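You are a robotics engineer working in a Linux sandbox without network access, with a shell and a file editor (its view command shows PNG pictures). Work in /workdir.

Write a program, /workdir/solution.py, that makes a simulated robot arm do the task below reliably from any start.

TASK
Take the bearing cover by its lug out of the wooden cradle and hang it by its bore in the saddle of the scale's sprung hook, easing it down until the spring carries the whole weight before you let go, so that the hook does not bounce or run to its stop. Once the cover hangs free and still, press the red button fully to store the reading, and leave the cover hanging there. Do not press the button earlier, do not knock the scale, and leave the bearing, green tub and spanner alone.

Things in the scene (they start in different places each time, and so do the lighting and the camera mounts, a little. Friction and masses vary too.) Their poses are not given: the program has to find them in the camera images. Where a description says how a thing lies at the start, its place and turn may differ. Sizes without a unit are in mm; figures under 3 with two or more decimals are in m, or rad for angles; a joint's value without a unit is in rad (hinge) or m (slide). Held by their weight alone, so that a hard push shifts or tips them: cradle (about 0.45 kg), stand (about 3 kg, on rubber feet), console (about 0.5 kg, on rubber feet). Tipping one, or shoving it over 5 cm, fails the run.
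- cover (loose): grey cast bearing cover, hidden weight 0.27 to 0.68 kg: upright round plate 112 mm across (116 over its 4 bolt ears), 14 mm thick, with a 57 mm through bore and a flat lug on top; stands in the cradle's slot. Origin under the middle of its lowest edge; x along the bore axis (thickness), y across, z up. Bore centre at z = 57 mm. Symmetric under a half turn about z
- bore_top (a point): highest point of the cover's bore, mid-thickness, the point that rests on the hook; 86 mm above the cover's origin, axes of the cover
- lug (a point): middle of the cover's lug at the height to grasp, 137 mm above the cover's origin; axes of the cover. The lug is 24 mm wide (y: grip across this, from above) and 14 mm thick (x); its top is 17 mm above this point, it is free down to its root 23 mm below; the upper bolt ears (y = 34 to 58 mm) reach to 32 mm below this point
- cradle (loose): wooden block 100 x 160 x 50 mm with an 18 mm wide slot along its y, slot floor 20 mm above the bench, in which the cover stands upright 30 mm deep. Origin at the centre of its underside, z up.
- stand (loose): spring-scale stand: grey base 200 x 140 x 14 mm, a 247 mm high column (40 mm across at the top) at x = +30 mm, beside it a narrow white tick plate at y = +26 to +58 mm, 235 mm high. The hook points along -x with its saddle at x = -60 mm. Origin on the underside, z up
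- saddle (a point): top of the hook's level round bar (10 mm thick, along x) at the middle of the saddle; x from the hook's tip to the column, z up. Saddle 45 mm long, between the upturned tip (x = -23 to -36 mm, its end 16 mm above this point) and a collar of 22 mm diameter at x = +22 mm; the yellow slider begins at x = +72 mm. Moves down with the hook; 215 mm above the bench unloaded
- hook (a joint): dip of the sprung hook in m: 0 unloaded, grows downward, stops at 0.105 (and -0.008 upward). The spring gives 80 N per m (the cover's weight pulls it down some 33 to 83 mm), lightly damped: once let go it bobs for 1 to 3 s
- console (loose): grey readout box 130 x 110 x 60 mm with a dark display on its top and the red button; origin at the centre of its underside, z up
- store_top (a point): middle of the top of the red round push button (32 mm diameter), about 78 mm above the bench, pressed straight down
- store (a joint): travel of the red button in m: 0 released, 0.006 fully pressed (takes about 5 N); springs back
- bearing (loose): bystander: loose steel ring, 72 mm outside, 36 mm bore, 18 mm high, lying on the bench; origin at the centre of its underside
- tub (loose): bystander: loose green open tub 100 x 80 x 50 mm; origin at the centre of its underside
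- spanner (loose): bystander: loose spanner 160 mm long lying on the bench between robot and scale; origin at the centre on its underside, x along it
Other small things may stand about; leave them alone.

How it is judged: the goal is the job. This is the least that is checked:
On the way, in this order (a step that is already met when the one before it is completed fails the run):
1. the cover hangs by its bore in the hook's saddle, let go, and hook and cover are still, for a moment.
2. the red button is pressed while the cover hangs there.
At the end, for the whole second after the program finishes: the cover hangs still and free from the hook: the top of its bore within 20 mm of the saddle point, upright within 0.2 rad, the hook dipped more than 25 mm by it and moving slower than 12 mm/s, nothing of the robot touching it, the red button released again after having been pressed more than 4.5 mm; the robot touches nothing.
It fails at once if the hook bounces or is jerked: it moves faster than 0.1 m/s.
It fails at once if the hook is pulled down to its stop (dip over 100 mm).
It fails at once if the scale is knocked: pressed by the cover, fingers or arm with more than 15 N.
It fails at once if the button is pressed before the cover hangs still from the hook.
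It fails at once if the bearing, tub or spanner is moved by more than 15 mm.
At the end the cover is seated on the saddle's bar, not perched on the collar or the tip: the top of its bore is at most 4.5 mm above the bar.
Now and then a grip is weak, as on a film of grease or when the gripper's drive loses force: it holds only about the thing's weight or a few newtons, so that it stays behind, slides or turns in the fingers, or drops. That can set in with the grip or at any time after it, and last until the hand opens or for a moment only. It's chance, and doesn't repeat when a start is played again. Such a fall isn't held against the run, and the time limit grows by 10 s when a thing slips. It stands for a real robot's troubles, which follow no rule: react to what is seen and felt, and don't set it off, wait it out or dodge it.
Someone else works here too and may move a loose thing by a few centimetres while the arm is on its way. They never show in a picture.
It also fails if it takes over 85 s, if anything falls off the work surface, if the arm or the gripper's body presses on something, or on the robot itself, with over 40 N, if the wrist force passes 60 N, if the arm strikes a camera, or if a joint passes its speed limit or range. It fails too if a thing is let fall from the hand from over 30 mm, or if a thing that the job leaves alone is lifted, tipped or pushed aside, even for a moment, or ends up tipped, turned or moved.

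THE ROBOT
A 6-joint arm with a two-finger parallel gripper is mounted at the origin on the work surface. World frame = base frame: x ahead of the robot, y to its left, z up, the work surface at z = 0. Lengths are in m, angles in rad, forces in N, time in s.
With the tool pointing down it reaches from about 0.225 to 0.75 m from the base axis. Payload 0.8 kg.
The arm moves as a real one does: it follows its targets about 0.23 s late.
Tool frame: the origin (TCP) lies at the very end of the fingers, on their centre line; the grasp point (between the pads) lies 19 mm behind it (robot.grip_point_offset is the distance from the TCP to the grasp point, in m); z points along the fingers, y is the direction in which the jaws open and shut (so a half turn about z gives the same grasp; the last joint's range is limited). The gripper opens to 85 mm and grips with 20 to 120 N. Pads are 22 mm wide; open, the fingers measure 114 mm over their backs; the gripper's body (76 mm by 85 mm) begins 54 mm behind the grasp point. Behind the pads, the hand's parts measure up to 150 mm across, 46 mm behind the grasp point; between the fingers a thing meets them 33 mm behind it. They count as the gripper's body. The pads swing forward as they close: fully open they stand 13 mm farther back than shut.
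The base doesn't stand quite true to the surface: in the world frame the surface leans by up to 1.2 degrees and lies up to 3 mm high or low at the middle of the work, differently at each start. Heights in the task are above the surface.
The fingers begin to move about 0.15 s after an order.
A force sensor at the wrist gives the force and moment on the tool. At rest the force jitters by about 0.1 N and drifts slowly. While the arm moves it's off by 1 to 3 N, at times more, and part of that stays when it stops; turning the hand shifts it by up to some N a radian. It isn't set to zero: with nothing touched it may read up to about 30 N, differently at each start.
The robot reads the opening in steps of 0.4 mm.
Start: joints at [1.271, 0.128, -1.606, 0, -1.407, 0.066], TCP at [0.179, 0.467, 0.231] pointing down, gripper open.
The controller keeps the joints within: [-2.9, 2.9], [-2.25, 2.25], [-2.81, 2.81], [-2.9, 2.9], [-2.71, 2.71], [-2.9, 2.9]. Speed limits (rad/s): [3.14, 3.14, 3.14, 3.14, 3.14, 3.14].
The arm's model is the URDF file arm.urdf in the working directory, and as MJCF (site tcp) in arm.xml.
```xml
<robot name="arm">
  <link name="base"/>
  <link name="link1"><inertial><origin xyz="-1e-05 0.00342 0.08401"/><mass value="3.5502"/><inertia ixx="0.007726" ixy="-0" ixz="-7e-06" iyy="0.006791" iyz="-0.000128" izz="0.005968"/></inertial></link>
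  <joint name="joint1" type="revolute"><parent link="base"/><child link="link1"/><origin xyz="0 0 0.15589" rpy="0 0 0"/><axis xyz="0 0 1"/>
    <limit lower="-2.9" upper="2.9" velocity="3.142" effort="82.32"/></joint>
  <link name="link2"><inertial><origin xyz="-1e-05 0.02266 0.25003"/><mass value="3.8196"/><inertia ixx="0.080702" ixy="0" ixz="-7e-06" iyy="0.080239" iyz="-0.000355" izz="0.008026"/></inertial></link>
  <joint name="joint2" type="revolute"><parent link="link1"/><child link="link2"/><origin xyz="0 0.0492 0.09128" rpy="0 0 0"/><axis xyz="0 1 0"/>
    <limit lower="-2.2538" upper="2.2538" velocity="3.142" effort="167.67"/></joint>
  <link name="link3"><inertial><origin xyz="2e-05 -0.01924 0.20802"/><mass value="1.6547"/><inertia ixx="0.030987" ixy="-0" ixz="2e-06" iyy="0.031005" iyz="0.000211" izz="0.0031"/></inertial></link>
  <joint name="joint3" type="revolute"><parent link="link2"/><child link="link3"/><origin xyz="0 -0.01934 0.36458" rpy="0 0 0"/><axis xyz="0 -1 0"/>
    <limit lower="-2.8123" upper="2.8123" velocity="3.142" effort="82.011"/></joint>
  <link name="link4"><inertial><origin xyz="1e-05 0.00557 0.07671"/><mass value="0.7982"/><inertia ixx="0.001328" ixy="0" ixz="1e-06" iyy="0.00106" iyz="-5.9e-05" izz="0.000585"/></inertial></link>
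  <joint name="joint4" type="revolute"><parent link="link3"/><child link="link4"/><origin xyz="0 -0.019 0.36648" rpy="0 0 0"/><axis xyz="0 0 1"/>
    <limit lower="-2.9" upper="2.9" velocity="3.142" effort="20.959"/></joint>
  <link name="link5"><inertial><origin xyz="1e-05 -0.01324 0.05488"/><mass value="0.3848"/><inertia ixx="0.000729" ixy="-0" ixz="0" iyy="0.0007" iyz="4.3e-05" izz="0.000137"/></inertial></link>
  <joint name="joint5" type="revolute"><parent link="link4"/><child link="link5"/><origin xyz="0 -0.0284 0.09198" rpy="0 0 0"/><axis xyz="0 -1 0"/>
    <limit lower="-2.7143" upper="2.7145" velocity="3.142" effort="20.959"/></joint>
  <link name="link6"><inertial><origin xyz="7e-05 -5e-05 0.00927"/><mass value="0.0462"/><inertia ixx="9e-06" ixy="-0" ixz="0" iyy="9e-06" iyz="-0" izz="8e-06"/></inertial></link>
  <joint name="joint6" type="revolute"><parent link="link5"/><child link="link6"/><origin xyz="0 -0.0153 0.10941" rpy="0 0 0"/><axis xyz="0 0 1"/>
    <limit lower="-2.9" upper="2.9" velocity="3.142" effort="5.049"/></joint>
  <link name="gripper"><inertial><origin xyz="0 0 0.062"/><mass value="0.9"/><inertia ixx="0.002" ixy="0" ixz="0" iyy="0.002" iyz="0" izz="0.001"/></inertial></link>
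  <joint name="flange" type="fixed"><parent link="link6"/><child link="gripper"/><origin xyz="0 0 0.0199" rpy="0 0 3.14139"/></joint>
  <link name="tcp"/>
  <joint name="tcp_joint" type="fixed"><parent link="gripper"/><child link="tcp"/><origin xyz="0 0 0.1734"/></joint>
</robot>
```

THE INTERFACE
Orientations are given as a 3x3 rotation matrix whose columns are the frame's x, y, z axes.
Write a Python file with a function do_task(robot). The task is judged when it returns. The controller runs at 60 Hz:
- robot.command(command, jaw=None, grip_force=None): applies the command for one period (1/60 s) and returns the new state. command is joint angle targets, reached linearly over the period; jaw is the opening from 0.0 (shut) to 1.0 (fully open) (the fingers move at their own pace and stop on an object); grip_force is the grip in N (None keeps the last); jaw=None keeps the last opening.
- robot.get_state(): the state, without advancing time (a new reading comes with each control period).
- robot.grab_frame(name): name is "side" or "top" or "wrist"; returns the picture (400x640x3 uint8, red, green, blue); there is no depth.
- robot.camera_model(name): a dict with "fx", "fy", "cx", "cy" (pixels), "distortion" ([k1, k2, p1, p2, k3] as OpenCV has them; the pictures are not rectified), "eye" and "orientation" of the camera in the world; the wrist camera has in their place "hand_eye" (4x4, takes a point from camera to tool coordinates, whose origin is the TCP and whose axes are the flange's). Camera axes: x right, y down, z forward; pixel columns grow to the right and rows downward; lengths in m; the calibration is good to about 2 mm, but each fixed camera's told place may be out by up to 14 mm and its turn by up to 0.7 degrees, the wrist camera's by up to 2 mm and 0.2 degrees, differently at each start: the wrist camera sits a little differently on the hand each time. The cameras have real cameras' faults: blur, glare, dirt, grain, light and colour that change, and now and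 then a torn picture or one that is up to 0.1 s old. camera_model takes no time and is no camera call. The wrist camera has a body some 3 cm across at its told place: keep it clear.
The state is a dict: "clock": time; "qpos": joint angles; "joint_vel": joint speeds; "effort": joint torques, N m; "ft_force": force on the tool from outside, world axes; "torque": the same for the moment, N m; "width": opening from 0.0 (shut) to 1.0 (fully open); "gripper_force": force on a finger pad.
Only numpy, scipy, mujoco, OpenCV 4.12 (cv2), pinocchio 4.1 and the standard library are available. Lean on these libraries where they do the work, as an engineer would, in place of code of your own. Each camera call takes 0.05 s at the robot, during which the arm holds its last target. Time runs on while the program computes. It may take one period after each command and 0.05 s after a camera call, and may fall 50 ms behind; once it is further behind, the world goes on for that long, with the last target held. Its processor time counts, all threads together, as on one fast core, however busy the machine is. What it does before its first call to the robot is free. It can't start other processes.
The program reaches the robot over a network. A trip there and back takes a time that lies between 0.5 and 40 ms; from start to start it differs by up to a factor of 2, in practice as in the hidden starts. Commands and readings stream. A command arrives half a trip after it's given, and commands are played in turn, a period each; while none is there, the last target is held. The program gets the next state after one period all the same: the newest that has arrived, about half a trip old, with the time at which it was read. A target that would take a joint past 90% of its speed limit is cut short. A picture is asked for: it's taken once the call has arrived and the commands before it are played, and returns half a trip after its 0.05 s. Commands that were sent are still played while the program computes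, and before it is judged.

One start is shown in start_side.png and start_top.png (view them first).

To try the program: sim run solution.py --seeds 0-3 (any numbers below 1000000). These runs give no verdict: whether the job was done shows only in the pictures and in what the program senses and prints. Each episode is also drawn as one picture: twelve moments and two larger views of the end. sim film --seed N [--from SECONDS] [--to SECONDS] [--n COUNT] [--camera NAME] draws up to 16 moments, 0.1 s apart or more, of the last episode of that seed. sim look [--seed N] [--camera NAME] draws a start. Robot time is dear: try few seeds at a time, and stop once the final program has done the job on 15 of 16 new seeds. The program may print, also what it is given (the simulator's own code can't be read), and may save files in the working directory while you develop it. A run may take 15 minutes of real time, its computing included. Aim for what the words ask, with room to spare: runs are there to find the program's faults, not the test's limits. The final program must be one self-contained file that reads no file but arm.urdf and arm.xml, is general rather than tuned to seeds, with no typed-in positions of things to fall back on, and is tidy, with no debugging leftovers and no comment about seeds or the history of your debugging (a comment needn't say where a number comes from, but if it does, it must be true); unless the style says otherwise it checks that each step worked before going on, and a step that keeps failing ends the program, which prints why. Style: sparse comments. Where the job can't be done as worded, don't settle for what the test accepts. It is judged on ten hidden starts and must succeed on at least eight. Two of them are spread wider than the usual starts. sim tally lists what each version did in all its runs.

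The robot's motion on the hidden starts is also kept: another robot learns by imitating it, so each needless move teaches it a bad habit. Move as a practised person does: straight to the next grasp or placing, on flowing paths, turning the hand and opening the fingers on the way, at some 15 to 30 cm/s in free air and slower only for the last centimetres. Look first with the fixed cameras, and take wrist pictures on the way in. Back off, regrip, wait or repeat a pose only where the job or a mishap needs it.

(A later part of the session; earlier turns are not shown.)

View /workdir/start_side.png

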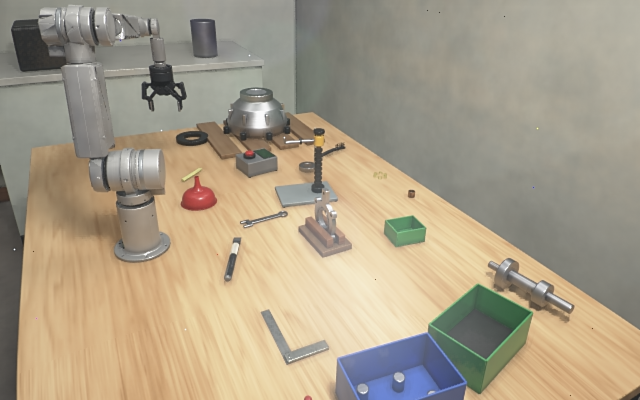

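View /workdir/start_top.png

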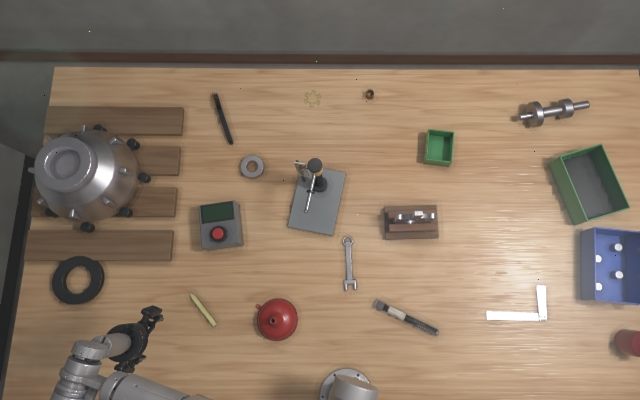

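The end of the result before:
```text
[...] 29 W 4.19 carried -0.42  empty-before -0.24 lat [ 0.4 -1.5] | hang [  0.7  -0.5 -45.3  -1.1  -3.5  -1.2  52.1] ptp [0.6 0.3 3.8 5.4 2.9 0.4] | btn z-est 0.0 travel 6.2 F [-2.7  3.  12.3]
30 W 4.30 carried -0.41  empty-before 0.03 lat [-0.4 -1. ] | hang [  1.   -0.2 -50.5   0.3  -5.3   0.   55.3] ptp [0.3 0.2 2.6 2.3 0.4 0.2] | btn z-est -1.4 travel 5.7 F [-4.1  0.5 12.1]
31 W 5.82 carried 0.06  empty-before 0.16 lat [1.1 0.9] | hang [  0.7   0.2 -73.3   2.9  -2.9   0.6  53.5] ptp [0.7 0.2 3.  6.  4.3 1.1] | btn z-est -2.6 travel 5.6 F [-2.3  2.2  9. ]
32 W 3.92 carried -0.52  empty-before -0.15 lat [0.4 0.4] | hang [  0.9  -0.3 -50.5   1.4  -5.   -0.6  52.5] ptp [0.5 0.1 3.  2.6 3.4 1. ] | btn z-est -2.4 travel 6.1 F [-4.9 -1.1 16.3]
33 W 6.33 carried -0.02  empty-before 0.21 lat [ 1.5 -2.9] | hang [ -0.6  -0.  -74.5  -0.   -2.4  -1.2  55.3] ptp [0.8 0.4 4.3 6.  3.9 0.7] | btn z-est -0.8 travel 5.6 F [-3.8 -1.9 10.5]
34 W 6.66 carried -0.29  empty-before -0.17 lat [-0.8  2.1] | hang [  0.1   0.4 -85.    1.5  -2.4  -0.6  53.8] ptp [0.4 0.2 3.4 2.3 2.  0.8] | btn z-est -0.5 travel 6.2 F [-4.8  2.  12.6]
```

```bash
cd /workdir; python dev/show.py 26 | cut -c1-220; cp m2.png m3.png; python dev/show.py 24 8 19| cut -c1-220
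```

View /workdir/m3.png

View /workdir/m2.png

```text
survey@0.0 hang_cover@0.1 take_cover@0.1 reach_lug@0.1 carry@4.8
0.06 top | CONSOLE q0.64 [ 0.4226 -0.3271  0.0783] [-0.    -0.    -0.805] | STAND q0.67 [0.4598 0.006  0.215 ] [-0.    -0.     0.032] | CRADLE q0.55 [0.5161 0.3389 0.0002] [-0.     0.     0.445]
0.12 side | CONSOLE q0.57 [ 0.4376 -0.3396  0.0858] [ 0.   -0.   -0.82] | STAND q0.71 [0.474  0.0035 0.2133] [-0.     0.     0.047] | CRADLE q0.63 [ 0.5232  0.3354 -0.0005] [-0.     0.     0.448]
1.86 wrist | CRADLE q0.39 [ 0.5305  0.3379 -0.0048] [-0.005  0.008  0.436] | COVER q0.50 [0.5317 0.3391 0.1505] [0.025 0.014 0.444] hand [53.5 68.7 82.9]
2.12 wrist | CRADLE q0.36 [ 0.5309  0.3379 -0.0069] [ 0.    -0.001  0.437] | COVER q0.40 [0.5312 0.3384 0.1487] [-0.006  0.014  0.449] hand [23.8 20.4 71.7]
2.39 wrist | CRADLE q0.32 [ 0.5303  0.3379 -0.0072] [ 0.002 -0.002  0.433] | COVER q0.34 [0.5303 0.3386 0.1488] [-0.01   0.01   0.444] hand [ 2.7  2.6 48.2]
2.67 wrist | CRADLE q0.37 [ 0.5301  0.3377 -0.0071] [0.001 0.001 0.441] | COVER q0.35 [0.5307 0.339  0.1499] [-0.013  0.014  0.448] hand [ 0.1  0.1 17.7]
2.93 wrist | CRADLE q0.39 [ 0.5303  0.3378 -0.0073] [-0.     0.003  0.439] | COVER q0.36 [0.5305 0.3387 0.1495] [-0.011  0.005  0.448] hand [-0.2 -0.3 -7.3]
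3.20 wrist | CRADLE q0.39 [ 0.53    0.3376 -0.008 ] [-0.003  0.005  0.441] | COVER q0.34 [0.5305 0.3387 0.149 ] [-0.01   0.008  0.447] hand [ -0.2  -0.5 -16.6]
4.52 top | STAND q0.65 [0.4597 0.0054 0.215 ] [-0.     0.     0.039]
4.58 wrist | COVER q0.38 [0.5309 0.3387 0.1584] [-0.009  0.017  0.45 ] hand [  0.3  -0.6 -19. ]
6.88 wrist | COVER q0.43 [0.3522 0.0648 0.3   ] [-0.004 -0.001  0.109] hand [  0.4  -0.8 -19.2] | STAND q0.37 [ 0.4769 -0.0012  0.2127] [-0.006 -0.     0.051]
7.05 wrist | COVER q0.43 [0.3487 0.0302 0.2998] [-0.005 -0.001  0.069] hand [  0.5  -0.8 -19.3] | STAND q0.47 [ 0.4779 -0.0002  0.2136] [-0.01   0.004  0.046]
7.22 wrist | COVER q0.42 [0.3492 0.0103 0.2995] [-0.005 -0.002  0.047] hand [  0.5  -0.7 -19.2] | STAND q0.16 [0.457  0.0022 0.2155] [-0.004  0.001  0.025]
7.38 wrist | COVER q0.44 [0.3498 0.0039 0.2987] [-0.004  0.001  0.041] hand [  0.5  -0.8 -19.3] | STAND q0.27 [0.472  0.0008 0.2151] [-0.002  0.     0.076]
7.55 wrist | COVER q0.44 [0.3499 0.0023 0.2978] [-0.004  0.003  0.041] hand [  0.5  -0.8 -19.3] | STAND q0.21 [0.4576 0.0025 0.2149] [-0.008  0.003  0.007]
7.72 wrist | COVER q0.44 [0.35   0.0018 0.2975] [-0.004  0.004  0.04 ] hand [  0.6  -0.8 -19.3] | STAND q0.21 [0.4575 0.0025 0.2149] [-0.009  0.003  0.006]
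7.89 wrist | COVER q0.44 [0.35   0.0016 0.2974] [-0.004  0.003  0.04 ] hand [  0.5  -0.8 -19.3] | STAND q0.19 [0.4575 0.0026 0.216 ] [-0.004  0.003  0.017]
8.06 wrist | COVER q0.44 [0.35   0.0015 0.2974] [-0.004  0.003  0.039] hand [  0.5  -0.8 -19.3] | STAND q0.20 [0.4576 0.0026 0.2161] [-0.004  0.003  0.021]
8.22 wrist | COVER q0.44 [0.35   0.0014 0.2973] [-0.004  0.003  0.039] hand [  0.5  -0.8 -19.3] | STAND q0.20 [0.4577 0.0026 0.2162] [-0.004  0.003  0.027]
8.39 wrist | COVER q0.44 [0.3501 0.0014 0.2974] [-0.004  0.004  0.039] hand [  0.6  -0.8 -19.3] | STAND q0.19 [0.4575 0.0026 0.216 ] [-0.004  0.003  0.021]
8.56 wrist | COVER q0.44 [0.35   0.0014 0.2973] [-0.004  0.003  0.039] hand [  0.5  -0.8 -19.3] | STAND q0.19 [0.4576 0.0026 0.2161] [-0.003  0.003  0.029]
8.72 wrist | COVER q0.44 [0.35   0.0014 0.2973] [-0.004  0.003  0.039] hand [  0.5  -0.8 -19.3] | STAND q0.19 [0.4577 0.0026 0.216 ] [-0.003  0.002  0.03 ]
8.89 wrist | COVER q0.44 [0.3501 0.0014 0.2974] [-0.004  0.004  0.039] hand [  0.5  -0.8 -19.3] | STAND q0.21 [0.4576 0.0024 0.2147] [-0.01   0.003  0.008]
9.06 wrist | COVER q0.44 [0.35   0.0014 0.2973] [-0.004  0.003  0.039] hand [  0.5  -0.8 -19.3] | STAND q0.20 [0.4576 0.0026 0.2161] [-0.003  0.002  0.031]
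9.22 wrist | COVER q0.44 [0.35   0.0014 0.2973] [-0.004  0.003  0.039] hand [  0.5  -0.8 -19.3] | STAND q0.19 [0.4577 0.0026 0.2161] [-0.002  0.002  0.032]
survey@0.0 hang_cover@0.1 take_cover@0.1 reach_lug@0.1 carry@5.0 thread@7.6 ease_down@8.7 lower@8.7 lift_off@9.6 confirm_hook@10.6 ease_down@10.7 lower@10.7 lift_off@13.9 confirm_hook@16.4 ease_down@16.5 lower@16.5 balan
8.03 wrist | COVER q0.48 [ 0.5757 -0.1239  0.2953] [0.008 0.005 0.301] hand [ -1.2  -1.6 -18.8] | STAND q0.59 [ 0.6419 -0.1038  0.2124] [ 0.016 -0.01   0.296]
8.23 wrist | COVER q0.48 [ 0.5927 -0.1209  0.2952] [ 0.015 -0.006  0.296] hand [ -1.2  -1.6 -18.8] | STAND q0.62 [ 0.6416 -0.104   0.2101] [ 0.015 -0.021  0.302]
8.45 wrist | COVER q0.46 [ 0.6134 -0.115   0.2953] [ 0.018 -0.008  0.294] hand [ -1.1  -1.6 -19.2] | STAND q0.50 [ 0.6448 -0.1029  0.2106] [ 0.015 -0.01   0.304]
8.67 wrist | COVER q0.45 [ 0.6322 -0.1089  0.2944] [ 0.017 -0.011  0.297] hand [ -1.1  -1.6 -19. ] | STAND q0.60 [ 0.6417 -0.1038  0.213 ] [0.015 0.006 0.306]
8.96 wrist | COVER q0.46 [ 0.6421 -0.1049  0.2934] [ 0.015 -0.002  0.304] hand [ -1.   -1.6 -19.3] | STAND q0.65 [ 0.6404 -0.1042  0.2127] [0.014 0.008 0.303]
9.26 wrist | COVER q0.45 [ 0.6421 -0.1049  0.2854] [0.013 0.003 0.305] hand [ -1.2  -1.6 -18.9] | STAND q0.66 [ 0.6402 -0.1042  0.212 ] [0.015 0.008 0.304]
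9.56 wrist | COVER q0.45 [ 0.6411 -0.105   0.2721] [0.014 0.01  0.305] hand [ -1.1  -1.6 -19. ] | STAND q0.62 [ 0.6105 -0.123   0.2108] [ 0.007 -0.007  0.354]
10.66 wrist | COVER q0.46 [ 0.6407 -0.1048  0.2912] [0.016 0.008 0.305] hand [ -1.3  -1.6 -18.7] | STAND q0.69 [ 0.6092 -0.1189  0.2111] [ 0.014 -0.01   0.309]
10.95 wrist | COVER q0.46 [ 0.6405 -0.1062  0.2923] [0.017 0.005 0.306] hand [ -1.3  -1.6 -18.7] | STAND q0.69 [ 0.6091 -0.1187  0.2108] [ 0.014 -0.01   0.306]
11.25 wrist | COVER q0.44 [ 0.6292 -0.1133  0.2933] [ 0.014 -0.008  0.306] hand [ -1.2  -1.6 -19. ] | STAND q0.61 [ 0.6082 -0.119   0.2095] [ 0.015 -0.011  0.305]
11.55 wrist | COVER q0.48 [ 0.6124 -0.1189  0.2904] [ 0.014 -0.008  0.305] hand [ -1.2  -1.6 -18.7] | STAND q0.65 [ 0.6084 -0.1189  0.211 ] [0.015 0.005 0.305]
11.84 wrist | COVER q0.48 [ 0.6081 -0.12    0.2796] [ 0.016 -0.008  0.305] hand [ -1.4  -1.6 -18.6] | STAND q0.64 [ 0.6088 -0.1187  0.2119] [0.015 0.009 0.304]
12.14 wrist | COVER q0.47 [ 0.6081 -0.1201  0.2675] [0.014 0.006 0.304] hand [ -1.3  -1.6 -18.7] | STAND q0.66 [ 0.6089 -0.1187  0.2117] [0.014 0.007 0.304]
Traceback (most recent call last):
  File "/workdir/dev/show.py", line 14, in <module>
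    f=max([f for f in r['fits'] if f[0]==n],key=lambda f:f[2]);sh=getattr(V,n);it.append((sh,f[1]))
                                                                  ~~~~~~~^^^^^
AttributeError: module 'solution' has no attribute 'LOADED'
```

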